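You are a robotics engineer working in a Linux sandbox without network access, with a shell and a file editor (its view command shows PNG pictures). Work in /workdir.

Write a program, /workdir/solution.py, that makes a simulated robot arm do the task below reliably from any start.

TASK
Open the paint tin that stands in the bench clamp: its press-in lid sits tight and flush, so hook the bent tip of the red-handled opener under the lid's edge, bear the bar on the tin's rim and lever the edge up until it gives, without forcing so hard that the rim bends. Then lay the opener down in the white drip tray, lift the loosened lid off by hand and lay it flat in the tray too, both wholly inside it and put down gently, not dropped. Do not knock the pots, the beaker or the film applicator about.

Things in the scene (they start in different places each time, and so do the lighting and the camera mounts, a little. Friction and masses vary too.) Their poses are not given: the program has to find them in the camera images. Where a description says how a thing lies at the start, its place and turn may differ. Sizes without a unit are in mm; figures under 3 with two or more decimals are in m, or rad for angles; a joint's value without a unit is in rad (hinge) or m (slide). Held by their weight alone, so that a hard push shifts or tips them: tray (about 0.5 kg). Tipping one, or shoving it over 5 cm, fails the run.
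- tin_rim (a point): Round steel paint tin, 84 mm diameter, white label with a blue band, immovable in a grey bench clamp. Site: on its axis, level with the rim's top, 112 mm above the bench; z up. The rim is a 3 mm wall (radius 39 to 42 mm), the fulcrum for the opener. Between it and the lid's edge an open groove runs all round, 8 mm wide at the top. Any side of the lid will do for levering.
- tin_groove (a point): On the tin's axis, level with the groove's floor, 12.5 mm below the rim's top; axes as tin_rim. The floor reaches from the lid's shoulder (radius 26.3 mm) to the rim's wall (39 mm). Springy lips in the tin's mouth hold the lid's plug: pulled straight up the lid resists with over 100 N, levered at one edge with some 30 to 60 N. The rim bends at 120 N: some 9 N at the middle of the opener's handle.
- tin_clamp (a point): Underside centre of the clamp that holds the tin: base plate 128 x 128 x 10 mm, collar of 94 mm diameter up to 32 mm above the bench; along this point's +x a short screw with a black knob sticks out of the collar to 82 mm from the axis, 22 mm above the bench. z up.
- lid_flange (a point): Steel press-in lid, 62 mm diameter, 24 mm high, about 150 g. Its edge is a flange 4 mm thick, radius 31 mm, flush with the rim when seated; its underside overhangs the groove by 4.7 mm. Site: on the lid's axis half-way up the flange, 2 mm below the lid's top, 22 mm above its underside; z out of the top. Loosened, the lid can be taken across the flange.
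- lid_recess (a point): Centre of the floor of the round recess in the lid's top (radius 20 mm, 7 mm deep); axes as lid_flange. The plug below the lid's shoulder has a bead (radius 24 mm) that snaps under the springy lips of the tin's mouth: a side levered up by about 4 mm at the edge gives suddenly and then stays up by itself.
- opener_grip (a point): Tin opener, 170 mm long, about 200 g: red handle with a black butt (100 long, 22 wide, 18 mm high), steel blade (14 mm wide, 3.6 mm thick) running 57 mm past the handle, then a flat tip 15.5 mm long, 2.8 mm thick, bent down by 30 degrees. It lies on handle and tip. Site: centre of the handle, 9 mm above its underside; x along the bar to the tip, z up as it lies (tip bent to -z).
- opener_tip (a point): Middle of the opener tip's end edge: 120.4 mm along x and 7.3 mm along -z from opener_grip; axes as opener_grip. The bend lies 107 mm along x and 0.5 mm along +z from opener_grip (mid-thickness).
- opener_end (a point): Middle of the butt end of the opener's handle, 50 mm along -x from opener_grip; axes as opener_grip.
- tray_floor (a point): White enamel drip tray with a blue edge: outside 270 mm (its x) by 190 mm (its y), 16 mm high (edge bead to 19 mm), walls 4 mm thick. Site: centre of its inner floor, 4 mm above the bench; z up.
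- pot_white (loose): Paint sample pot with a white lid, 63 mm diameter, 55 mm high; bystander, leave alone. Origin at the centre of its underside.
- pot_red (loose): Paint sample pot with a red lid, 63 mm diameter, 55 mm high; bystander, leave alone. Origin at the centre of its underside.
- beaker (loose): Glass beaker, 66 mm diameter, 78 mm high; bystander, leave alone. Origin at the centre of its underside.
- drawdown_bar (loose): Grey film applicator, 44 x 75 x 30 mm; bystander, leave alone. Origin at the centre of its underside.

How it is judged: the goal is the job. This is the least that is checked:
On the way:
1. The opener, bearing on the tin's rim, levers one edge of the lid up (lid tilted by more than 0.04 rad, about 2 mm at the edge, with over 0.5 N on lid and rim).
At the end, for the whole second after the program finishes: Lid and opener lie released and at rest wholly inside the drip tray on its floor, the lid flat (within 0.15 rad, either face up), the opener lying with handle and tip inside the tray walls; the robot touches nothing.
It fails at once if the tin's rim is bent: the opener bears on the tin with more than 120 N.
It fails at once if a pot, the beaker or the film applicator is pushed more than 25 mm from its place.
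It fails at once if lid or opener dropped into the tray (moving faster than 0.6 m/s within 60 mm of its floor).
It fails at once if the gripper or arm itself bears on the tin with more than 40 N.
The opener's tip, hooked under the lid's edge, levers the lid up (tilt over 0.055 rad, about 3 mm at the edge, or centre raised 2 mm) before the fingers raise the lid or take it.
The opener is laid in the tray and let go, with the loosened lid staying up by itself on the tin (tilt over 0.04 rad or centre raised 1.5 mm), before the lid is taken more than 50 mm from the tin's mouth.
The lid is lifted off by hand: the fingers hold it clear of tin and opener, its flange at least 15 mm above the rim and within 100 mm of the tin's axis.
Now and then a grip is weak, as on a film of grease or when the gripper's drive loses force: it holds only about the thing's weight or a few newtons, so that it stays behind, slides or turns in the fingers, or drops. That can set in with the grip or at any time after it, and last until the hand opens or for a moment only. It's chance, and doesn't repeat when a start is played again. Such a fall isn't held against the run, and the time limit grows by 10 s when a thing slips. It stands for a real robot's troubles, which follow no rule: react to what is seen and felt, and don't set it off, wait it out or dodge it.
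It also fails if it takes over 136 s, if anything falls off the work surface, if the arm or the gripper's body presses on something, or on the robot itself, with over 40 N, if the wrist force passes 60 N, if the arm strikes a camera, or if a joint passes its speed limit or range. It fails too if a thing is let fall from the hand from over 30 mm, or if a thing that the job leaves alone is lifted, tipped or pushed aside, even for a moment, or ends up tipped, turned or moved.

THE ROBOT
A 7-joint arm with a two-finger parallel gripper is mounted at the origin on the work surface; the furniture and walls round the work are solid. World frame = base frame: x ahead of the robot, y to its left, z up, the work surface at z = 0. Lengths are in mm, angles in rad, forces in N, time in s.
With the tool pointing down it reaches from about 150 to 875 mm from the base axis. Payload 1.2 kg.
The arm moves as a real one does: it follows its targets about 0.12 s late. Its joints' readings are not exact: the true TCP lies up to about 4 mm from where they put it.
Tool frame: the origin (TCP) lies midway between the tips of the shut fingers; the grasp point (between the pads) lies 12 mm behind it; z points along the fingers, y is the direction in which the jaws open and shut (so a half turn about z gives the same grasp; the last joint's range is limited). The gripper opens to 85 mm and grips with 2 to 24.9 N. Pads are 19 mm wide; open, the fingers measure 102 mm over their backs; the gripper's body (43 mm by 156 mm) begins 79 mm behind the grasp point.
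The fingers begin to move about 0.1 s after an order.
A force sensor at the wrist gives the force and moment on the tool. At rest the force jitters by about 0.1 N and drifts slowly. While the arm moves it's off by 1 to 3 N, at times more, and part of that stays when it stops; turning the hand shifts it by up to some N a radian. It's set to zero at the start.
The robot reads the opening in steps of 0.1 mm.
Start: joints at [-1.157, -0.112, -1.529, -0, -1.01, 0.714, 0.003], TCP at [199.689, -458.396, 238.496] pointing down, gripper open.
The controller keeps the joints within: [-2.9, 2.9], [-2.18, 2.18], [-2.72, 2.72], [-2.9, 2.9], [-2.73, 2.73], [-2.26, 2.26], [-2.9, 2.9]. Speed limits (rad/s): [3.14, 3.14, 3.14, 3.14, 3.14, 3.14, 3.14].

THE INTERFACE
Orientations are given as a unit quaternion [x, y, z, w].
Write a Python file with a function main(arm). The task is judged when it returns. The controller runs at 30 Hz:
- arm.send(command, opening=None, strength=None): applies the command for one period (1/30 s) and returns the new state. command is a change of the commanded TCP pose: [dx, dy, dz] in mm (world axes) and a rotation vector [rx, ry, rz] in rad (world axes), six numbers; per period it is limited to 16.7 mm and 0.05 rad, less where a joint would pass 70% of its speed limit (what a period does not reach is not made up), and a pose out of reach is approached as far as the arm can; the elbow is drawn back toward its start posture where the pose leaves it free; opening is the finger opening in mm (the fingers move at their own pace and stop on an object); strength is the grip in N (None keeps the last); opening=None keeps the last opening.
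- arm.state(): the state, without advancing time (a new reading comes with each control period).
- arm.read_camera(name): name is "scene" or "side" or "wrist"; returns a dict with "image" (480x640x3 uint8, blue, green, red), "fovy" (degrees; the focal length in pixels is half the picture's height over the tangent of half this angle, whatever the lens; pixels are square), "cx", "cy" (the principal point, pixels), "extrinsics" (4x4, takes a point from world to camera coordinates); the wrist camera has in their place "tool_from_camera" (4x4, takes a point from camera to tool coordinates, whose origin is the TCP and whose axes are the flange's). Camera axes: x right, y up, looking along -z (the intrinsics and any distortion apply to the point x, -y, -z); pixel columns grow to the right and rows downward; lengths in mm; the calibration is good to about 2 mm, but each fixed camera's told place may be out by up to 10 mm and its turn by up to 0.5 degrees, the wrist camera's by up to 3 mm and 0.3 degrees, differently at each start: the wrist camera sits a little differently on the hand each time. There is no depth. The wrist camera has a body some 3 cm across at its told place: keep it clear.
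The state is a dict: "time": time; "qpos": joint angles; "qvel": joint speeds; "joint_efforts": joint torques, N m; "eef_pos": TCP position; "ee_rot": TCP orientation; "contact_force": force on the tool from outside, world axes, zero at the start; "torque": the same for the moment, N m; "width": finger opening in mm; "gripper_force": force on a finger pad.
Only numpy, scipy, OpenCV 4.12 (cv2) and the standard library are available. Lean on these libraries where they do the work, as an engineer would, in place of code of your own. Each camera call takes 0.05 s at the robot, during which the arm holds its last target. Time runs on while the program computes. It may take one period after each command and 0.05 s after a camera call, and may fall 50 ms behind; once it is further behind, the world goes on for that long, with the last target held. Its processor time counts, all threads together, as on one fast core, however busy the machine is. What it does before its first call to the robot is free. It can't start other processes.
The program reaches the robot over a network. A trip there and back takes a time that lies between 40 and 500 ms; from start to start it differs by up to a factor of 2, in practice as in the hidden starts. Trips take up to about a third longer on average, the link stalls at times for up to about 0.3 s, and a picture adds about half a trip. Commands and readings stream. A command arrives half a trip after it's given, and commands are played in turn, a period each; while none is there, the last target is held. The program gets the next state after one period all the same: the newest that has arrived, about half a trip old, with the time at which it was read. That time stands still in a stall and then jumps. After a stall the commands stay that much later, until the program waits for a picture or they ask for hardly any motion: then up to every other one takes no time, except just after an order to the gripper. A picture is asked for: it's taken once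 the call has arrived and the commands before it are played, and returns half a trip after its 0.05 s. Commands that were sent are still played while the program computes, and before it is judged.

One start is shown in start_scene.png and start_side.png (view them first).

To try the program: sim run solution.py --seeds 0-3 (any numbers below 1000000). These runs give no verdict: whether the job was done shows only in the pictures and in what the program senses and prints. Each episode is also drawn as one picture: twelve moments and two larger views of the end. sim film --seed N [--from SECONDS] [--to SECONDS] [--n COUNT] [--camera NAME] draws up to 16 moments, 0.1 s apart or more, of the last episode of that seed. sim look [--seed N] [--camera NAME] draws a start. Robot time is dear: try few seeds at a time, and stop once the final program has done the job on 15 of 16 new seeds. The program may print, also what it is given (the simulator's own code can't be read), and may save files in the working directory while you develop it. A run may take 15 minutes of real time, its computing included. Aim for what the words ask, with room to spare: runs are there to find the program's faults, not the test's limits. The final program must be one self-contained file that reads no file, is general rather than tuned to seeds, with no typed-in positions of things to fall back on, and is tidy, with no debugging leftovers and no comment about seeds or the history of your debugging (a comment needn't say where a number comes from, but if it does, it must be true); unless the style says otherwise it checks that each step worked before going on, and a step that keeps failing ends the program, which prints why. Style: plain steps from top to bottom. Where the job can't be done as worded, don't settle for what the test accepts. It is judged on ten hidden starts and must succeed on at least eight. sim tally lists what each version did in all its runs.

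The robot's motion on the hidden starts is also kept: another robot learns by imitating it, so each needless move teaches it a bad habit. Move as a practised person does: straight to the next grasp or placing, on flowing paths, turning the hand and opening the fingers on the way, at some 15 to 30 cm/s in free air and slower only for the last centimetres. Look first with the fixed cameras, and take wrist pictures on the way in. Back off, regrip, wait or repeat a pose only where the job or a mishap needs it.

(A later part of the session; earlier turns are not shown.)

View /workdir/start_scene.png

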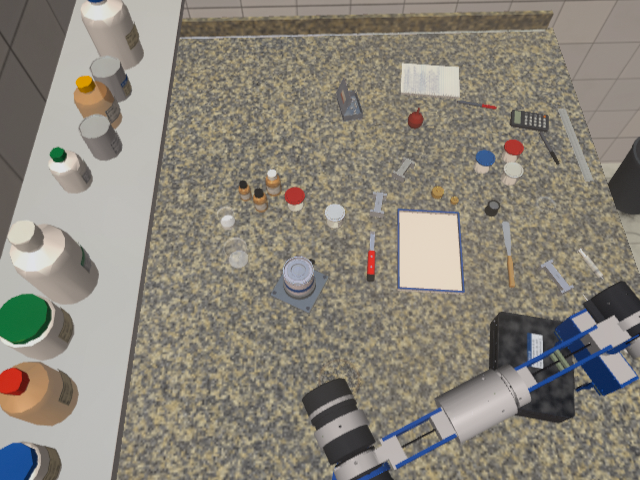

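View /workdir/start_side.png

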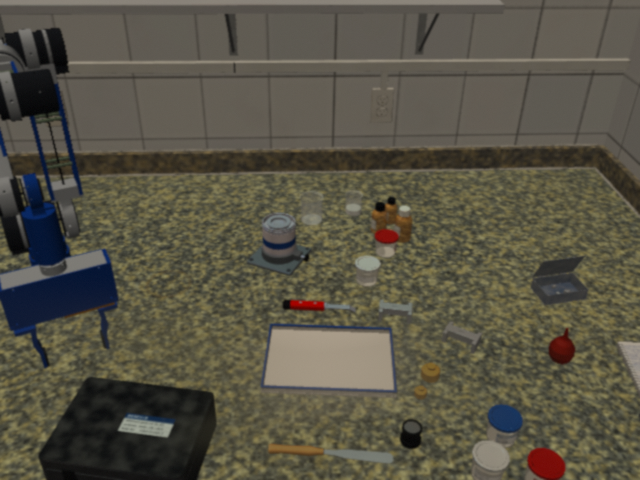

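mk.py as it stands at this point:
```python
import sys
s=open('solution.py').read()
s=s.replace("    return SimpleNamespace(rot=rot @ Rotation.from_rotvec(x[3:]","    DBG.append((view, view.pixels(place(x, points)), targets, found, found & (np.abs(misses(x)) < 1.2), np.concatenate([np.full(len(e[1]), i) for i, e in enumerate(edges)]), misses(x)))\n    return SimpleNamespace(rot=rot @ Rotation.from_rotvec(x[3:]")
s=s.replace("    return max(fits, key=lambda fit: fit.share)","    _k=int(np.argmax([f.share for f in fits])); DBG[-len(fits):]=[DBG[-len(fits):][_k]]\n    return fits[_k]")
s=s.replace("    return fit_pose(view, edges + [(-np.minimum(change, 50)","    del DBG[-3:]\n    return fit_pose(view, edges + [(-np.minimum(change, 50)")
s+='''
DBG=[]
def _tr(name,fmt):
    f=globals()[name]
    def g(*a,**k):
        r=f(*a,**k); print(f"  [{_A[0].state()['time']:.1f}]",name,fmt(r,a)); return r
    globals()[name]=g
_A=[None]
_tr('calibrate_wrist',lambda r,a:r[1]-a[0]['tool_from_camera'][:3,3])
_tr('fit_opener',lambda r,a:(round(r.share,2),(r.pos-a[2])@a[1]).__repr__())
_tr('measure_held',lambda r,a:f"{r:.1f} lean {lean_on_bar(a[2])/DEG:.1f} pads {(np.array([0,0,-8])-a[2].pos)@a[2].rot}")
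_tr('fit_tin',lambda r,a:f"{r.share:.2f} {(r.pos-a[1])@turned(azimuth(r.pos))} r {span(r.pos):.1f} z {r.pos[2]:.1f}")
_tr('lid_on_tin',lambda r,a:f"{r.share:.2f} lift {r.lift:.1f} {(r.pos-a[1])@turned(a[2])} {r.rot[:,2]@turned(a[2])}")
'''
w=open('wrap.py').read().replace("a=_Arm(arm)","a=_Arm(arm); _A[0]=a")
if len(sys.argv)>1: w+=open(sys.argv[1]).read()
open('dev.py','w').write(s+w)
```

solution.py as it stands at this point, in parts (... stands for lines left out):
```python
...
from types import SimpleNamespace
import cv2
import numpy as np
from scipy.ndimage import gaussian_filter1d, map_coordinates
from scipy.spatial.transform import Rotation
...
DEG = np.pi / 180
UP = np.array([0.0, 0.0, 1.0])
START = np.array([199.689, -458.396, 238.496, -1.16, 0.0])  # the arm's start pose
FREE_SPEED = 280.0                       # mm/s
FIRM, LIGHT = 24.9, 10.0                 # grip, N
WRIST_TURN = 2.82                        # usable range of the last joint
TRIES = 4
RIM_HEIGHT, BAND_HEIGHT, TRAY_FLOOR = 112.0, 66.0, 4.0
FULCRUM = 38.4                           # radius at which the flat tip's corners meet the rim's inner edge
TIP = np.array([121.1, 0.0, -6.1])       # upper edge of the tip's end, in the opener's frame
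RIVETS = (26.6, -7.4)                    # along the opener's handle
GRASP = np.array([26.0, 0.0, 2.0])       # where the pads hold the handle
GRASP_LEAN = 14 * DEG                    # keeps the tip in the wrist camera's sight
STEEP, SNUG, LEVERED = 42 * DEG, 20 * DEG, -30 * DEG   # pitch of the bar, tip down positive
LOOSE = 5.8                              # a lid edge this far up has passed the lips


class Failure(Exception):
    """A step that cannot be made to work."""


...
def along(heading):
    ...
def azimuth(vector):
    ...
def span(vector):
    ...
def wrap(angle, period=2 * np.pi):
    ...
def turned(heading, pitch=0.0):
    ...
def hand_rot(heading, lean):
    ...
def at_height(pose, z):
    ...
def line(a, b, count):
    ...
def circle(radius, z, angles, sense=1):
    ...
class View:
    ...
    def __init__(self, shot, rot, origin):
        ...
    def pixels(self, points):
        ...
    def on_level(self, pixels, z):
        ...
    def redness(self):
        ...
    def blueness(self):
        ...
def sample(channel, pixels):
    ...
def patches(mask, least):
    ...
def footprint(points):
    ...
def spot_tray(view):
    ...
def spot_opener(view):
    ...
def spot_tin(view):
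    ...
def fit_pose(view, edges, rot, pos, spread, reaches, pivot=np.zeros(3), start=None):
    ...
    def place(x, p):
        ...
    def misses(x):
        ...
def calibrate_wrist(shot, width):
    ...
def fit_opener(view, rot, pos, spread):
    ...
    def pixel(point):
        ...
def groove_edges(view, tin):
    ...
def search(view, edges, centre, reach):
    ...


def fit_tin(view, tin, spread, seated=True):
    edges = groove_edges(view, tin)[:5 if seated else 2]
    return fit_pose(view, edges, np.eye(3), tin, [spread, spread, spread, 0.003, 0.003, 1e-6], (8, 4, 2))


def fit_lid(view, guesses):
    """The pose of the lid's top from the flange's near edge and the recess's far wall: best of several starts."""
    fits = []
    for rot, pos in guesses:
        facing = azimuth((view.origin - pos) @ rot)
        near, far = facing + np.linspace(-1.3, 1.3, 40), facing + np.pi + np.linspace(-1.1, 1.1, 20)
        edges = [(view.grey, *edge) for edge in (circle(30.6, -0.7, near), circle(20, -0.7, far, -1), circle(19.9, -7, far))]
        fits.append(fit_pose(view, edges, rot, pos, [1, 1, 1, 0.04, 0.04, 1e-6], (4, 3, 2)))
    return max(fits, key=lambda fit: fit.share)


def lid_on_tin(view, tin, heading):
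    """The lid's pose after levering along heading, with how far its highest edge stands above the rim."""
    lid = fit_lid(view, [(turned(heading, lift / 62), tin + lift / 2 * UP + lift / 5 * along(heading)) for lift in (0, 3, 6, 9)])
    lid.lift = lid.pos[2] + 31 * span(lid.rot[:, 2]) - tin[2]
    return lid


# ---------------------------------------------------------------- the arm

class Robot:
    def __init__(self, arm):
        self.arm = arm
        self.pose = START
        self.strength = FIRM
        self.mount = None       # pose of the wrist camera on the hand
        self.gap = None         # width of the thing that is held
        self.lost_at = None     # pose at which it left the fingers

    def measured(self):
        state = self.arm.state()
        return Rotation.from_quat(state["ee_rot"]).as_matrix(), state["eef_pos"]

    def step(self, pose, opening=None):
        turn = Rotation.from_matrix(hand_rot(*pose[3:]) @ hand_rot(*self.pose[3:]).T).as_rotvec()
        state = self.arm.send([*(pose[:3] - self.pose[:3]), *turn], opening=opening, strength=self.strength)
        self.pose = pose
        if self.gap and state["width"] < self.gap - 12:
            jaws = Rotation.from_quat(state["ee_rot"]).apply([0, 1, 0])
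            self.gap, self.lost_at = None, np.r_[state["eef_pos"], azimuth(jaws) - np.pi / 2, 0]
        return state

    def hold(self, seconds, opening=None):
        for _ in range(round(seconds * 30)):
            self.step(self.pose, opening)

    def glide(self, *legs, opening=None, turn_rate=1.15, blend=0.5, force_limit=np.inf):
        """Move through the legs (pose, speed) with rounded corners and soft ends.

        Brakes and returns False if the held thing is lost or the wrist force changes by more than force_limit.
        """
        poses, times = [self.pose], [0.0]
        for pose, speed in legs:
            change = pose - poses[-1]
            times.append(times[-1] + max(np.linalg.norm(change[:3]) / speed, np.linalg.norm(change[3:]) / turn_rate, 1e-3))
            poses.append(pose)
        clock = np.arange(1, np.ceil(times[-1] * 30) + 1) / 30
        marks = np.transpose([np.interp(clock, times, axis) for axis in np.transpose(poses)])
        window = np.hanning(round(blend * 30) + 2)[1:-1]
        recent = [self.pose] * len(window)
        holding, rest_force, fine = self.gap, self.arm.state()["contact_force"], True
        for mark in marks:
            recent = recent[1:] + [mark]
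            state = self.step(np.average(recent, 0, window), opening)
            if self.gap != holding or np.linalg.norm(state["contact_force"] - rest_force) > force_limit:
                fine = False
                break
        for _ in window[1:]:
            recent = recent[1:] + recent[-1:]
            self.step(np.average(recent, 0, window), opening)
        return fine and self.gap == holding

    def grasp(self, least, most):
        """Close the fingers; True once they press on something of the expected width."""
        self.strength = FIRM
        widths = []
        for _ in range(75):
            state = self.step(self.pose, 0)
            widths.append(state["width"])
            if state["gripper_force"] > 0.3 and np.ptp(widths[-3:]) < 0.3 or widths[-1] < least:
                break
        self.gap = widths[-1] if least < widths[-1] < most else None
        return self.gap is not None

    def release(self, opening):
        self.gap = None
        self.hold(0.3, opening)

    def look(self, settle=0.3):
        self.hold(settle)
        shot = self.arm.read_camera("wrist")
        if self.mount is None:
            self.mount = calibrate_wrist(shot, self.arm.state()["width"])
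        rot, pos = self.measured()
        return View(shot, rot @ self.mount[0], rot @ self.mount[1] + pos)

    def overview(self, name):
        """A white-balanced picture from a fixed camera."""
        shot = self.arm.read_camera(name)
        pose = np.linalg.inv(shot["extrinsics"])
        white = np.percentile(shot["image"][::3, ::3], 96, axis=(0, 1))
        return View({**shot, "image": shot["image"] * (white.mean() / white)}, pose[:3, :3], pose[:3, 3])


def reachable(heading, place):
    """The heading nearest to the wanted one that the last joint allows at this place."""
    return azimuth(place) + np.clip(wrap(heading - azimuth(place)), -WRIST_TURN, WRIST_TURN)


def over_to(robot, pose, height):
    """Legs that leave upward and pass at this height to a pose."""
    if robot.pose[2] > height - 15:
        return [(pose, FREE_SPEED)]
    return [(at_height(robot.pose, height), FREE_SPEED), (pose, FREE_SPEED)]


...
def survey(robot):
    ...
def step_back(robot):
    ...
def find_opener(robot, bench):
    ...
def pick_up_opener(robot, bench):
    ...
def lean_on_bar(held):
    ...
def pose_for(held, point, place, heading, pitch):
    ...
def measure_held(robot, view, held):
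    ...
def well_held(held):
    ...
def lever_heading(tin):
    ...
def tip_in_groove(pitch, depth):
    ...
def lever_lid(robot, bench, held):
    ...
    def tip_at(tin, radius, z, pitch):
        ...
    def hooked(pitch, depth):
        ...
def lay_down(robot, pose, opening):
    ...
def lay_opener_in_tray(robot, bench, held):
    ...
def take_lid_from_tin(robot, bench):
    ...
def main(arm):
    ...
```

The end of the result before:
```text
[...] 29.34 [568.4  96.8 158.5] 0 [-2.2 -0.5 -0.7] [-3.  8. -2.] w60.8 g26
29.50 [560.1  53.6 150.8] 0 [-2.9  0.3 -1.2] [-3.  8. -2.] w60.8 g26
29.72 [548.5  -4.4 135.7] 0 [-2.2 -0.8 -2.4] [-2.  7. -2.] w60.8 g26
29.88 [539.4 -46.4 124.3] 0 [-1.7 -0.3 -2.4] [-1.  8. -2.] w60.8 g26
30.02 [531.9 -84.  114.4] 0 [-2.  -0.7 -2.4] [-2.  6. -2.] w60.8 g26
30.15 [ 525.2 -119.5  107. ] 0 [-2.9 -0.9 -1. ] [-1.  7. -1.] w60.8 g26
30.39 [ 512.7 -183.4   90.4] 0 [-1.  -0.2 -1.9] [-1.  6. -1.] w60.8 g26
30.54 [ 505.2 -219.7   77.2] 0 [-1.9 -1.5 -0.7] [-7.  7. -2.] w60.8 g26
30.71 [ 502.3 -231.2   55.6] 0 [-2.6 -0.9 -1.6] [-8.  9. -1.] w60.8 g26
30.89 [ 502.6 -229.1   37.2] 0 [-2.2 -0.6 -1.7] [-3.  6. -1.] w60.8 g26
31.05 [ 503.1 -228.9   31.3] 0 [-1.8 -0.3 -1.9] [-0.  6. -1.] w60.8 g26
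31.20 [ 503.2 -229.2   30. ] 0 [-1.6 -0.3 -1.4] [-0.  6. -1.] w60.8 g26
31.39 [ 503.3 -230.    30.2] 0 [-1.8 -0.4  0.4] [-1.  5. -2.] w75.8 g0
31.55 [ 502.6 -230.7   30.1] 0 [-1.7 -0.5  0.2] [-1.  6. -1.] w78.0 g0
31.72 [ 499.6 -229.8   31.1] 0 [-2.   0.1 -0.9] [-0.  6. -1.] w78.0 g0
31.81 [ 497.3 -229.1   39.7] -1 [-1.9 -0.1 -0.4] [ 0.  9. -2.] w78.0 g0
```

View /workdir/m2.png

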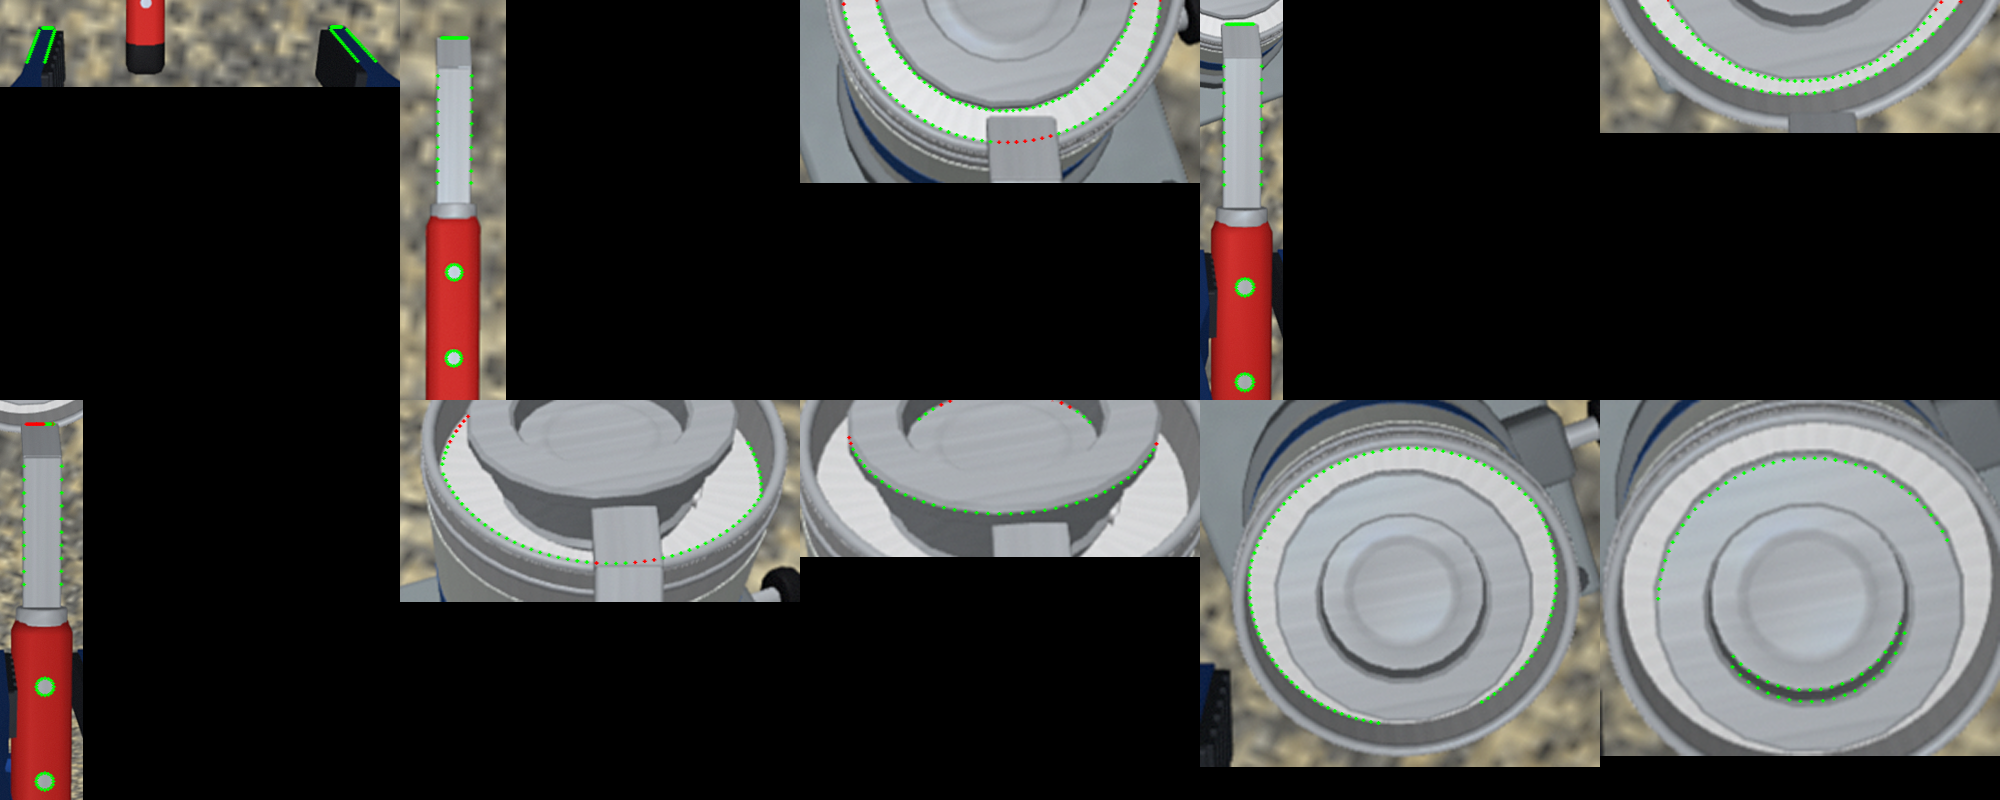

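```bash
cd /workdir; python3 - <<'E'
s=open('solution.py').read()
a=s.index("def fit_lid(");b=s.index("def lid_on_tin")
s=s[:a]+'''def fit_lid(view, guesses):
    """The pose of the lid's top, from the flange's edge and the recess's far wall: the best of several starts."""
    fits = []
    for rot, pos in guesses:
        eye = (view.origin - pos) @ rot
        near, far = azimuth(eye) + np.linspace(-1.3, 1.3, 40), azimuth(eye) + np.pi + np.linspace(-1.1, 1.1, 20)
        edges = [circle(20, -0.7, far, -1), circle(19.9, -7, far)]
        if span(eye) > 0.55 * eye[2]:       # from the side, the top shows against the dark shoulder
            edges += [circle(30.6, -0.7, near)]
        else:                               # from above, the outline shows against a bright floor
            edges += [circle(30.8, -3.5, near, -1), circle(30.7, -0.7, near + np.pi, -1)]
        fits.append(fit_pose(view, [(view.grey, *edge) for edge in edges], rot, pos, [1, 1, 1.5, 0.04, 0.04, 1e-6], (4, 3, 2)))
    return max(fits, key=lambda fit: fit.share)


'''+s[b:]
a=s.index("class Robot:");b=s.index("def reachable")
s=s[:a]+'''class Robot:
    """Streams hand poses through a short smoothing window, so that successive moves flow into each other."""

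    WINDOW = np.hanning(15)[1:-1]

    def __init__(self, arm):
        self.arm = arm
        self.pose = self.sent = START               # where the hand is bound, and the last smoothed command
        self.recent = [START] * len(self.WINDOW)
        self.opening, self.strength = None, FIRM
        self.mount = None                           # pose of the wrist camera on the hand
        self.gap = None                             # width of the thing that is held
        self.lost_at = None                         # place and heading of the hand when a thing left it

    def measured(self):
        state = self.arm.state()
        return Rotation.from_quat(state["ee_rot"]).as_matrix(), state["eef_pos"]

    def step(self, pose):
        self.pose, self.recent = pose, self.recent[1:] + [pose]
        smooth = np.average(self.recent, 0, self.WINDOW)
        turn = Rotation.from_matrix(hand_rot(*smooth[3:]) @ hand_rot(*self.sent[3:]).T).as_rotvec()
        state = self.arm.send([*(smooth[:3] - self.sent[:3]), *turn], opening=self.opening, strength=self.strength)
        self.sent = smooth
        if self.gap and state["width"] < self.gap - 12:
            rot, pos = self.measured()
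            self.gap, self.lost_at = None, (pos, azimuth(rot[:, 1]) - np.pi / 2)
        return state

    def glide(self, pose, speed=FREE_SPEED, turn_rate=1.15, force_limit=np.inf):
        """Head for a pose. Gives up, returning False, if the held thing is lost or the wrist force passes the limit."""
        start, change, holding = self.pose, pose - self.pose, self.gap
        periods = max(1, round(30 * max(np.linalg.norm(change[:3]) / speed, np.linalg.norm(change[3:]) / turn_rate)))
        for share in np.arange(1, periods + 1) / periods:
            state = self.step(start + share * change)
            if self.gap != holding or np.linalg.norm(state["contact_force"]) > force_limit:
                return False
        return True

    def stop(self, seconds=0.0):
        """Come to rest and stay."""
        for _ in range(len(self.WINDOW) - 1 + round(30 * seconds)):
            self.step(self.pose)

    def grasp(self, least, most):
        """Close the fingers; True once they press on something of the expected width."""
        self.stop()
        self.opening, self.strength = 0, FIRM
        widths = []
        for _ in range(75):
            state = self.step(self.pose)
            widths.append(state["width"])
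            if state["gripper_force"] > 0.3 and np.ptp(widths[-3:]) < 0.3 or widths[-1] < least:
                break
        self.gap = widths[-1] if least < widths[-1] < most else None
        return self.gap is not None

    def release(self, opening):
        self.gap, self.opening = None, opening
        for _ in range(8):
            self.step(self.pose)

    def look(self, settle=0.3):
        self.stop(settle)
        shot = self.arm.read_camera("wrist")
        if self.mount is None:
            self.mount = calibrate_wrist(shot, self.arm.state()["width"])
        rot, pos = self.measured()
        return View(shot, rot @ self.mount[0], rot @ self.mount[1] + pos)

    def overview(self, name):
        """A white-balanced picture from a fixed camera."""
        shot = self.arm.read_camera(name)
        pose = np.linalg.inv(shot["extrinsics"])
        white = np.percentile(shot["image"][::3, ::3], 96, axis=(0, 1))
        return View({**shot, "image": shot["image"] * (white.mean() / white)}, pose[:3, :3], pose[:3, 3])


'''+s[b:]
a=s.index("def over_to")
s=s[:a]+'''def travel(robot, pose, opening):
    """Take the empty hand to a pose, rising first if it is low among the things."""
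    if robot.pose[2] < 120:
        robot.glide(at_height(robot.pose, 135))
    robot.opening = opening
    robot.glide(pose)


def lay_down(robot, pose, opening):
    """Carry the held thing to a pose, lower it and let go; True if it was held until then."""
    cruise = at_height(robot.pose + 0.35 * (pose - robot.pose), max(robot.pose[2], 135))
    if not (robot.gap and robot.glide(cruise) and robot.glide(at_height(pose, pose[2] + 45)) and robot.glide(at_height(pose, pose[2] + 12), 160)):
        return False
    robot.strength = LIGHT      # a thing that has shifted then yields in the fingers as it touches down
    robot.glide(pose, 50)
    robot.stop(0.1)
    held = robot.gap is not None
    robot.release(opening)
    return held


def step_back(robot):
    """Clear the scene camera's sight of the bench and return its picture."""
    travel(robot, START, 85)
    robot.stop(0.3)
    return robot.overview("scene")


# ---------------------------------------------------------------- finding the things

def survey(robot):
    """Find tin, tray and opener with the fixed cameras."""
    tin = tray = opener = None
    views = []
    for name in ("scene", "side"):
        views.append(robot.overview(name))
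        tin = spot_tin(views[-1]) if tin is None else tin
        tray, opener = tray or spot_tray(views[-1]), opener or spot_opener(views[-1])
        if tin is not None and tray and opener:
            return SimpleNamespace(tin=tin, tray=tray[0], tray_heading=tray[1], opener=opener, first_view=views[0], shift=None)
    missing = [name for name, thing in (("tin", tin), ("tray", tray), ("opener", opener)) if thing is None]
    raise Failure("the fixed cameras do not show the " + " or the ".join(missing))


def find_opener(robot, bench):
    """Look at the opener from above the place where it is expected; returns its pose."""
    if robot.lost_at:
        place, heading = robot.lost_at
        bench.opener, robot.lost_at = (place - GRASP[0] * along(heading), heading), None
    for _ in range(TRIES):
        centre, heading = bench.opener
        travel(robot, np.r_[(centre - 5 * along(heading))[:2], 125, reachable(heading, centre), GRASP_LEAN], 85)
        view = robot.look()
        seen = spot_opener(view)
        if seen and abs(wrap(seen[1] - robot.pose[3])) < 30 * DEG:
            opener = fit_opener(view, turned(seen[1]), seen[0], [5, 5, 4, 0.005, 0.005, 0.05])
            if opener.share > 0.7:
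                return opener
        bench.opener = seen or spot_opener(step_back(robot))
        if not bench.opener:
            raise Failure("the opener is nowhere to be seen")
    raise Failure("the opener does not lie flat and right side up")


def find_fallen_lid(robot, bench):
    """The middle of the steel-coloured disc that was not in the first picture, or None."""
    view, first = step_back(robot), bench.first_view
    changed = np.linalg.norm(cv2.GaussianBlur(view.image - first.image, (3, 3), 0), axis=2) > 14
    steel = abs(view.blueness() - sample(cv2.blur(first.blueness(), (9, 9)), first.pixels(bench.tin - bench.shift)[None])) < 0.08
    disc = cv2.getStructuringElement(cv2.MORPH_ELLIPSE, (21, 21)).astype(np.float32)
    score = cv2.filter2D((changed & steel).astype(np.float32), -1, disc / disc.sum())
    pixels = np.argwhere(score > 0.6)[:, ::-1]
    places = view.on_level(pixels, 16) + bench.shift
    from_tin = np.linalg.norm(pixels - view.pixels(bench.tin - bench.shift), axis=1)
    weights = score[pixels[:, 1], pixels[:, 0]] * ((from_tin > 12) & (span(places) < 850) & (places[:, 0] > 250))
    if not weights.any():
        return None
    return places[(weights > 0.9 * weights.max()) & (span(places - places[weights.argmax()]) < 30)].mean(0)


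def in_tray(bench, points, margin):
    return np.all(np.abs((points - bench.tray) @ turned(bench.tray_heading))[..., :2] < np.array([131, 91]) - margin)


# ---------------------------------------------------------------- the opener

def pick_up_opener(robot, bench):
    """Grasp the handle; returns the opener's pose in the hand, and the hand's pose as home."""
    for _ in range(TRIES):
        opener = find_opener(robot, bench)
        if bench.shift is None:
            # Tin and tray share the error that the fixed camera made about the opener.
            bench.shift = opener.pos - bench.opener[0]
            bench.tin, bench.tray = bench.tin + bench.shift, bench.tray + bench.shift
        heading = reachable(azimuth(opener.rot[:, 0]), opener.pos)
        pads = opener.rot @ GRASP + opener.pos

        # Where the gripper's body would meet the tin, come down to one side; the closing fingers draw the handle over.
        ahead, beside, _ = (bench.tin - pads) @ turned(heading)
        past_body = max(0, abs(ahead + 23) - 24)
        aside = np.clip(78 + np.sqrt(50 ** 2 - past_body ** 2) - abs(beside), 0, 22) if past_body < 50 else 0
        pads = pads - np.sign(beside) * aside * along(heading + np.pi / 2)
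        bench.opener = pads - turned(heading) @ GRASP, heading

        fingertips = pads + 8 * np.sin(GRASP_LEAN) * along(heading)
        grasp = np.r_[fingertips[:2], opener.pos[2] - 7.7 + 9.5 * np.sin(GRASP_LEAN), heading, GRASP_LEAN]
        robot.opening = 38 + 2 * aside
        robot.glide(at_height(grasp, grasp[2] + 45), 220)
        robot.glide(at_height(grasp, grasp[2] + 15), 160)
        robot.glide(grasp, 70)
        if robot.grasp(18, 27):
            hand = hand_rot(heading, GRASP_LEAN)
            return SimpleNamespace(rot=hand.T @ turned(heading), pos=hand.T @ (bench.opener[0] - grasp[:3]), home=grasp)
        robot.release(60)
    raise Failure("the fingers keep missing the opener's handle")


def lean_on_bar(held):
    return np.arctan2(held.rot[2, 0], -held.rot[0, 0])


def pose_for(held, point, place, heading, pitch):
    """The hand pose that brings a point of the held opener to a place, with the bar at this heading and pitch."""
    lean = lean_on_bar(held) - pitch
    return np.r_[place - hand_rot(heading, lean) @ (held.rot @ point + held.pos), heading, lean]


def check_hold(robot, view, held):
    """Update the opener's pose in the hand from a picture; True if it still sits well enough to lever with."""
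    rot, pos = robot.measured()
    fit = fit_opener(view, rot @ held.rot, rot @ held.pos + pos, [2, 1, 0.7, 0.01, 0.04, 0.02])
    if not robot.gap or fit.share < 0.65:
        return False
    held.rot, held.pos = rot.T @ fit.rot, rot.T @ (fit.pos - pos)
    slid = (np.array([0, 0, -8]) - held.pos) @ held.rot - GRASP
    return abs(lean_on_bar(held) - GRASP_LEAN) < 7 * DEG and abs(slid[0]) < 8 and abs(slid[2]) < 5.5


def lever_heading(tin):
    """Straight out from the base, where the arm is most exact, or turned as far as keeps it from folding up."""
    behind, least = 320, 255        # the wrist's distance from the tin at the end of the stroke, and from the base
    return azimuth(tin) + np.arccos(min(1, (span(tin) ** 2 + behind ** 2 - least ** 2) / (2 * span(tin) * behind)))


def tip_in_groove(pitch, depth):
    """Radius and height of the tip's end when it reaches depth past the rim's edge.

    A steep tip passes midway between rim and flange; a flatter one lies on the rim.
    """
    slope = pitch + 30 * DEG
    play = max(0, (FULCRUM - 31) * np.sin(slope) - 4 * np.cos(slope) - 2.8)
    off_rim = 2.8 + play / 2
    return FULCRUM - off_rim * np.sin(slope) - depth * np.cos(slope), off_rim * np.cos(slope) - depth * np.sin(slope)


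def lever_lid(robot, bench, held):
    """Hook the tip under the lid and lever its edge up; True if it gave. Ends with the tip clear of the tin."""
    heading = bench.heading = lever_heading(bench.tin)

    def tip_at(tin, radius, z, pitch):
        return pose_for(held, TIP, tin - radius * along(heading) + z * UP, heading, pitch)

    # Carry the opener to the tin and measure both.
    hover = tip_at(bench.tin, 42, 28, 0)
    share = np.clip((span(bench.tin - robot.pose[:3]) - 170) / 400, 0, 0.4)
    climb = at_height(robot.pose + share * (hover - robot.pose), hover[2])
    if not (robot.glide(at_height(robot.pose, 65), 220) and robot.glide(climb) and robot.glide(hover)):
        return False
    view = robot.look(0.4)
    if not check_hold(robot, view, held):
        return False
    first = fit_tin(view, search(view, groove_edges(view, bench.tin), bench.tin, 18), 3)
    if first.share < 0.4:
        raise Failure("the wrist camera does not find the tin's groove")
    bench.tin = first.pos
    bench.tray[2] = first.pos[2] - RIM_HEIGHT + TRAY_FLOOR

    # Tilt the bar over the groove and measure again.
    robot.glide(tip_at(first.pos, 35.5, 8, STEEP), 150, 0.9)
    view = robot.look()
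    second = fit_tin(view, first.pos, 1.5)
    if not check_hold(robot, view, held) or second.share < 0.4:
        robot.glide(hover, 150)
        return False
    # The base joint overshoots on tiny moves, so only reach and height are corrected a second time.
    outward = turned(azimuth(first.pos))
    drift = outward @ ((second.pos - first.pos) @ outward * [1, 0, 1])

    def hooked(pitch, depth):
        return tip_at(first.pos + drift * (pitch - LEVERED) / (STEEP - LEVERED), *tip_in_groove(pitch, depth), pitch)

    # Dip into the groove, swing the tip under the flange and bear down on the rim.
    entry = hooked(STEEP, -4)
    stroke = [hooked(pitch, np.interp(pitch, [LEVERED, 0, SNUG, STEEP], [11.2, 11.0, 11.5, 8.0])) for pitch in np.linspace(STEEP, LEVERED, 21)]
    limit = np.linalg.norm(robot.arm.state()["contact_force"]) + LEVER_FORCE
    gave = robot.glide(entry, 30) and robot.glide(stroke[0], 25) and all(robot.glide(pose, 80, 0.47, limit) for pose in stroke[1:])
    if gave:
        view = robot.look(0.2)
        lid = lid_on_tin(view, fit_tin(view, first.pos, 1, seated=False).pos, heading)
        gave = lid.share > 0.5 and lid.lift > LOOSE
        print(f"lid edge levered up by {lid.lift:.1f} mm")

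    # Draw the tip out from under a raised lid, or else go back the way it came.
    if gave:
        robot.glide(hooked(-24 * DEG, 3), 40, 0.5)
        robot.glide(tip_at(first.pos, 54, 18, -14 * DEG), 130, 0.8)
    elif robot.gap:
        for pose in [pose for pose in stroke[::-1] if pose[4] < robot.pose[4]]:
            robot.glide(pose, 80, 0.6)
        robot.glide(entry, 30)
        robot.glide(hover, 150)
    return gave


def loosen_lid(robot, bench):
    """Pick up the opener and lever the lid, with a fresh grip after each failed try; returns the hold."""
    for _ in range(TRIES):
        held = pick_up_opener(robot, bench)
        if lever_lid(robot, bench, held):
            return held
        print("the opener slipped or the lid did not give: taking a fresh grip")
        lay_down(robot, held.home, 45)
    raise Failure("the lid does not give")


def lay_opener_in_tray(robot, bench, held):
    place = bench.tray + turned(bench.tray_heading) @ [-35, -42, 9.5]
    for _ in range(TRIES):
        if lay_down(robot, pose_for(held, np.zeros(3), place, bench.tray_heading, 0), 40):
            bench.opener = place, bench.tray_heading
            return
        print("the opener slipped out on the way to the tray: fetching it")
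        held = pick_up_opener(robot, bench)
        robot.glide(at_height(robot.pose, 135))
    raise Failure("the opener keeps slipping out on the way to the tray")


# ---------------------------------------------------------------- the lid

def lift_lid_from_tin(robot, bench):
    """Take the loosened lid across its flange; returns how far its underside is below the fingertips, or None."""
    above = np.r_[bench.tin + 50 * UP, bench.heading, 0]
    if robot.pose[2] < 40:
        robot.glide(at_height(robot.pose, 45), 200)
    robot.opening = 78
    robot.glide(at_height(robot.pose + np.clip(1 - 170 / span(bench.tin - robot.pose[:3] + 1), 0, 0.5) * (above - robot.pose), 150))
    robot.glide(above)
    view = robot.look(0.4)
    tin = fit_tin(view, search(view, groove_edges(view, bench.tin)[:2], bench.tin, 6), 2, seated=False)
    tin = tin.pos if tin.share > 0.4 else bench.tin
    lid = lid_on_tin(view, tin, bench.heading)
    if lid.share < 0.4:
        return None

    # The jaws close across the tilt, just above the rim: the fingers are too thick for the groove.
    tilt = wrap(azimuth(lid.rot[:, 2]) - bench.heading, np.pi) if span(lid.rot[:, 2]) > 0.05 else 0
    grasp = np.r_[lid.pos[:2], tin[2] + 0.5, bench.heading + np.clip(tilt, -0.5, 0.5), 0]
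    robot.opening = 72
    robot.glide(at_height(grasp, grasp[2] + 12), 120)
    robot.glide(grasp, 40)
    if not robot.grasp(55, 66):
        robot.release(78)
        return None
    if robot.glide(at_height(grasp, grasp[2] + 8), 35, force_limit=25) and robot.glide(at_height(grasp, grasp[2] + 44), 150):
        return 24 - np.clip(lid.pos[2] - grasp[2], 2, 6)
    robot.stop()
    robot.release(78)
    return None


def lift_fallen_lid(robot, bench, place):
    """Take the lid from bench or tray, either face up; returns how far its underside is below the fingertips, or None."""
    floor = bench.tray[2] - (0 if in_tray(bench, place, 0) else TRAY_FLOOR)
    if in_tray(bench, place, -60):
        heading = bench.tray_heading + np.pi / 2        # jaws along the opener and the long walls
    else:
        heading = azimuth(place - bench.tin)            # the gripper's flat side toward the tin
    over_plate = 10 if span(place - bench.tin) < 110 else 0
    grasp = np.r_[place[:2], floor + over_plate + 3, reachable(heading, place), 0]
    travel(robot, at_height(grasp, 150), 85)
    robot.glide(at_height(grasp, grasp[2] + 35), 200)
    if robot.glide(grasp, 30, force_limit=12) and robot.grasp(40, 66):
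        return 3 if robot.glide(at_height(grasp, 135), 200) else None
    robot.release(85)
    return None


def lid_lies_at(view, place):
    """Whether the picture shows the round outline of a lid lying flat, either face up, at about this place on the tray's floor."""
    outline = [(view.grey, *circle(30.8, 0, np.arange(60) * 6 * DEG, -1))]
    fits = [fit_pose(view, outline, np.eye(3), search(view, outline, place + z * UP, 15), [1, 1, 2, 0.02, 0.02, 1e-6], (4, 2)) for z in (22, 3)]
    return max(fit.share for fit in fits) > 0.55


def lay_lid_in_tray(robot, bench):
    """Lift the lid off and lay it beside the opener; returns a wrist picture that shows it there."""
    place = bench.tray + turned(bench.tray_heading) @ [0, 30, 0]
    fallen = None
    for _ in range(TRIES + 1):
        robot.lost_at = None
        below = lift_lid_from_tin(robot, bench) if fallen is None else lift_fallen_lid(robot, bench, fallen)
        if below is not None and lay_down(robot, np.r_[place + (below + 0.5) * UP, bench.tray_heading, 0], 74):
            robot.glide(at_height(robot.pose, 130), 220)
            view = robot.look(0.1)
            if lid_lies_at(view, place):
                return view
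        print("the lid did not get to its place in the tray: fetching it")
        left_behind = fallen is None and robot.lost_at and span(robot.lost_at[0] - bench.tin) < 12
        fallen = None if left_behind else find_fallen_lid(robot, bench)
    raise Failure("the lid keeps getting away")


def check_opener(bench, view):
    seen = spot_opener(view)
    if not (seen and in_tray(bench, seen[0] + np.outer([-50, 121], along(seen[1])), 5)):
        raise Failure("the opener is not seen wholly inside the tray")


def main(arm):
    robot = Robot(arm)
    try:
        bench = survey(robot)
        held = loosen_lid(robot, bench)
        lay_opener_in_tray(robot, bench, held)
        view = lay_lid_in_tray(robot, bench)
        check_opener(bench, view)
        print("done: lid and opener lie in the tray")
    except Failure as reason:
        robot.stop()
        print("stopped:", reason)
'''
s=s.replace("LOOSE = 5.8 ","LEVER_FORCE = 6.0                        # N more at the wrist than at rest ends a stroke, to spare the rim\nLOOSE = 5.8 ")
open('solution.py','w').write(s)
m=open('mk.py').read()
m=m.replace("_tr('measure_held',lambda r,a:f\"{r:.1f}","_tr('lid_lies_at',lambda r,a:r)\n_tr('find_fallen_lid',lambda r,a:r)\n_tr('pick_up_opener',lambda r,a:f\"home {r.home} shift {a[1].shift} q {_A[0].state()['qpos']}\")\n_tr('check_hold',lambda r,a:f\"{r}")
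m=m.replace("(round(r.share,2),(r.pos-a[2])@a[1]).__repr__()","f'{r.share:.2f} {(r.pos-a[2])@a[1]} tip {(r.rot@TIP+r.pos-a[1]@TIP-a[2])@a[1]}'")
open('mk.py','w').write(m)
E
cat > t6.py <<'E'
from solution import *
import pickle
np.set_printoptions(precision=2,suppress=True,linewidth=160)
log,pics,D=pickle.load(open('data/run5.pkl','rb'))
r,o=calibrate_wrist(pics[1][1],pics[1][2]['width'])
def wv(i):
    n,c,s=pics[i];R=Rotation.from_quat(s['ee_rot']).as_matrix();return View(c,R@r,R@o+s['eef_pos'])
tin=np.array([601.5,262.5,110.5]);h=azimuth(tin)
for i in (4,5):
    v=wv(i);t=fit_tin(v,tin,2,False).pos;l=lid_on_tin(v,t,h);print(t,l.pos-t,l.lift,l.share,l.rot[:,2]@turned(h))
v=wv(7);print(lid_lies_at(v,np.array([503,-230,2.8])),lid_lies_at(v,np.array([440,-230,2.8])),spot_opener(v))
l=fit_lid(v,[(np.eye(3),np.array([503+a,-230+b,26.8])) for a in (-2,0,2) for b in (-2,0,2)]);print(l)
E
python3 t6.py
```

```text
[601.8  261.73 111.06] [1.24 1.77 3.56] 7.610824137190448 0.9347826086956522 [0.13 0.04 0.99]
[601.16 262.51 109.9 ] [2.28 2.   2.98] 6.467539409222297 0.9833333333333333 [0.11 0.03 0.99]
True False (array([ 457.41, -300.72,    9.  ]), np.float64(-0.20018635700228263))
namespace(rot=array([[ 1.  , -0.  , -0.  ],
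       [-0.  ,  1.  , -0.01],
       [ 0.  ,  0.01,  1.  ]]), pos=array([ 503.54, -229.15,   26.15]), share=np.float64(1.0))
```

```bash
cd /workdir; python3 - <<'E'
s=open('solution.py').read()
s=s.replace('''        self.lost_at = None                         # place''','''        self.forces = [np.zeros(3)] * 5             # the latest readings of the wrist force
        self.rest_force = np.zeros(3)               # and their value when the arm last stood still for a picture
        self.lost_at = None                         # place''')
s=s.replace("        self.sent = smooth\n","        self.sent, self.forces = smooth, self.forces[1:] + [state[\"contact_force\"]]\n")
s=s.replace('''            state = self.step(start + share * change)
            if self.gap != holding or np.linalg.norm(state["contact_force"]) > force_limit:''','''            self.step(start + share * change)
            if self.gap != holding or np.linalg.norm(np.median(self.forces, 0) - self.rest_force) > force_limit:''')
s=s.replace('''        rot, pos = self.measured()
        return View(shot, rot @''','''        self.rest_force = self.arm.state()["contact_force"]
        rot, pos = self.measured()
        return View(shot, rot @''')
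s=s.replace('''    limit = np.linalg.norm(robot.arm.state()["contact_force"]) + LEVER_FORCE\n''','').replace("0.47, limit)","0.47, LEVER_FORCE)").replace("LEVER_FORCE = 6.0","LEVER_FORCE = 7.0")
s=s.replace('''    lid = lid_on_tin(view, tin, bench.heading)
''','''    bench.tray[2] = tin[2] - RIM_HEIGHT + TRAY_FLOOR
    lid = lid_on_tin(view, tin, bench.heading)
''')
s=s.replace('''    place = bench.tray + turned(bench.tray_heading) @ [0, 30, 0]
    fallen = None''','''    fallen = None''').replace('''        if below is not None and lay_down''','''        place = bench.tray + turned(bench.tray_heading) @ [0, 30, 0]
        if below is not None and lay_down''')
open('solution.py','w').write(s)
E
python3 mk.py; sim run dev.py --seeds 1-3
```

```text
seed 1: ran (29.08 s, 0.07 s of it while the program computed)
  peaks (forces smoothed over 0.04 s; joint_speed as a share of its limit): {'wrist_N': 3.75, 'joint_speed': 0.39}
  printed:
      [3.6] calibrate_wrist [-2.74 -1.19  1.15]
      [3.6] fit_opener 1.00 [-0.09 -0.4  -0.98] tip [-0.09 -0.2  -0.93]
      [5.4] pick_up_opener home [614.46 -46.86   2.62  -1.43   0.24] shift [-1.03 -2.96 -0.98] q [ 0.08  0.29 -1.61 -0.26 -0.75  0.49  1.6 ]
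      [8.6] fit_opener 0.99 [-0.42 -0.05 -0.5 ] tip [-0.41  0.11 -0.29]
      [8.6] check_hold True lean 13.9 pads [26.42  0.02  2.8 ]
      [8.6] fit_tin 0.92 [ 0.56 -0.83 -1.24] r 679.2 z 109.8
      [10.5] fit_tin 1.00 [-0.81  2.94  0.54] r 678.4 z 110.3
      [10.5] fit_opener 0.92 [ 0.06 -0.02 -0.3 ] tip [ 0.04 -0.11 -0.59]
      [10.5] check_hold True lean 14.0 pads [26.36  0.06  3.16]
      [14.8] fit_tin 0.70 [-0.43  1.56  1.25] r 678.8 z 111.0
      [14.8] lid_on_tin 0.93 lift 7.6 [2.12 0.59 3.47] [0.13 0.03 0.99]
    lid edge levered up by 7.6 mm
      [21.4] fit_tin 1.00 [ 0.8  -0.05 -0.24] r 678.8 z 109.5
      [21.4] lid_on_tin 0.97 lift 6.3 [2.87 0.71 2.92] [0.11 0.02 0.99]
      [27.6] lid_lies_at True
    done: lid and opener lie in the tray
    saved run 6
seed 2: ran (52.95 s, 0.07 s of it while the program computed)
  peaks (forces smoothed over 0.04 s; joint_speed as a share of its limit): {'wrist_N': 24.37, 'joint_speed': 0.55}
  printed:
      [3.9] calibrate_wrist [-3.71  1.59  0.5 ]
      [3.9] fit_opener 1.00 [-0.1  -0.58 -0.02] tip [-0.1  -0.73  0.04]
      [5.9] pick_up_opener home [493.22  42.78   3.58   0.65   0.24] shift [  7.92 -13.37  -0.02] q [-0.04 -0.15 -2.06  0.18 -0.79  0.25 -0.76]
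      [8.2] fit_opener 1.00 [-1.22 -0.04 -0.85] tip [-1.22  0.28 -0.89]
      [8.2] check_hold True lean 14.0 pads [27.22 -0.03  3.21]
      [8.2] fit_tin 0.92 [-0.43 -0.81 -1.44] r 686.6 z 110.5
      [10.5] fit_tin 1.00 [-0.92  3.38  0.01] r 685.7 z 110.6
      [10.5] fit_opener 0.94 [-0.05 -0.07 -0.58] tip [-0.05 -0.1  -0.67]
      [10.5] check_hold True lean 14.1 pads [27.26  0.06  3.81]
      [15.0] fit_tin 0.51 [-0.94 -0.26 -0.7 ] r 685.6 z 109.8
      [15.0] lid_on_tin 0.94 lift 9.3 [2.71 0.   5.01] [ 0.13 -0.05  0.99]
    lid edge levered up by 9.3 mm
      [21.4] fit_tin 1.00 [ 0.64 -0.48 -1.32] r 686.1 z 109.2
      [21.4] lid_on_tin 0.93 lift 6.0 [ 2.81 -0.73  2.67] [ 0.11 -0.02  0.99]
    the lid did not get to its place in the tray: fetching it
      [27.5] find_fallen_lid None
      [31.8] fit_tin 1.00 [-0.06  0.59 -0.87] r 686.2 z 109.7
      [31.8] lid_on_tin 0.93 lift 5.9 [ 2.76 -0.82  2.67] [ 0.1  -0.02  0.99]
    the lid did not get to its place in the tray: fetching it
      [36.6] fit_tin 1.00 [ 0.83 -0.46 -0.88] r 686.3 z 109.7
      [36.6] lid_on_tin 0.15 lift 1.2 [-0.22 -0.11  0.24] [0.03 0.01 1.  ]
    the lid did not get to its place in the tray: fetching it
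      [40.8] find_fallen_lid [711.41 -48.17  15.98]
      [51.3] lid_lies_at True
    done: lid and opener lie in the tray
    saved run 7
seed 3: ran (68.34 s)
  peaks (forces smoothed over 0.04 s; joint_speed as a share of its limit): {'wrist_N': 7.59, 'joint_speed': 0.67}
  printed:
      [3.9] calibrate_wrist [-1.47  0.98  1.63]
      [3.9] fit_opener 1.00 [-0.22 -0.37 -0.51] tip [-0.22 -0.4  -0.5 ]
      [5.9] pick_up_opener home [470.59   0.07   3.09   1.14   0.24] shift [-0.13  0.15 -0.51] q [-0.2  -0.1  -2.02  0.26 -0.85  0.34 -1.43]
      [8.5] fit_opener 0.99 [-0.22 -0.08 -0.35] tip [-0.23  0.12 -0.66]
      [8.5] check_hold True lean 14.2 pads [26.21  0.05  2.77]
      [8.5] fit_tin 0.92 [ 1.29 -1.25 -0.44] r 661.7 z 111.0
      [10.8] fit_tin 1.00 [-0.78  4.1   0.19] r 660.9 z 111.2
      [10.8] fit_opener 0.96 [ 0.16 -0.01 -0.12] tip [ 0.17 -0.05  0.05]
      [10.8] check_hold True lean 14.1 pads [26.05  0.07  2.86]
      [15.4] fit_tin 0.94 [-0.09  1.4   0.2 ] r 661.6 z 111.2
      [15.4] lid_on_tin 0.93 lift 7.9 [1.83 0.86 3.57] [0.14 0.03 0.99]
    lid edge levered up by 7.9 mm
      [22.3] fit_tin 1.00 [ 0.33  0.5  -0.98] r 661.1 z 110.1
      [22.3] lid_on_tin 0.94 lift 6.6 [2.96 0.74 3.24] [0.11 0.03 0.99]
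    the lid did not get to its place in the tray: fetching it
      [27.1] fit_tin 1.00 [ 0.64  0.23 -0.75] r 661.4 z 110.3
      [27.1] lid_on_tin 0.89 lift 4.5 [-2.    1.1   1.52] [-0.09  0.03  1.  ]
    the lid did not get to its place in the tray: fetching it
      [33.5] find_fallen_lid None
      [37.9] fit_tin 1.00 [ 0.59 -0.63 -0.97] r 661.4 z 110.1
      [37.9] lid_on_tin 1.00 lift 0.1 [ 0.16  0.28 -0.25] [-0.01 -0.    1.  ]
    the lid did not get to its place in the tray: fetching it
      [44.4] find_fallen_lid None
      [48.8] fit_tin 1.00 [ 0.66 -0.61 -0.9 ] r 661.4 z 110.1
      [48.8] lid_on_tin 1.00 lift 0.1 [ 0.19  0.25 -0.23] [-0.01 -0.01  1.  ]
    the lid did not get to its place in the tray: fetching it
      [55.3] find_fallen_lid None
      [59.7] fit_tin 1.00 [ 0.64 -0.81 -0.99] r 661.4 z 110.1
      [59.7] lid_on_tin 1.00 lift 0.0 [ 0.17  0.26 -0.27] [-0.01 -0.    1.  ]
    the lid did not get to its place in the tray: fetching it
      [66.2] find_fallen_lid None
    stopped: the lid keeps getting away
    saved run 8
seed 1 drawn, picture: /workdir/pics/film_12_1.png
seed 2 drawn, picture: /workdir/pics/film_12_2.png
seed 3 drawn, picture: /workdir/pics/film_12_3.png
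3 run
```

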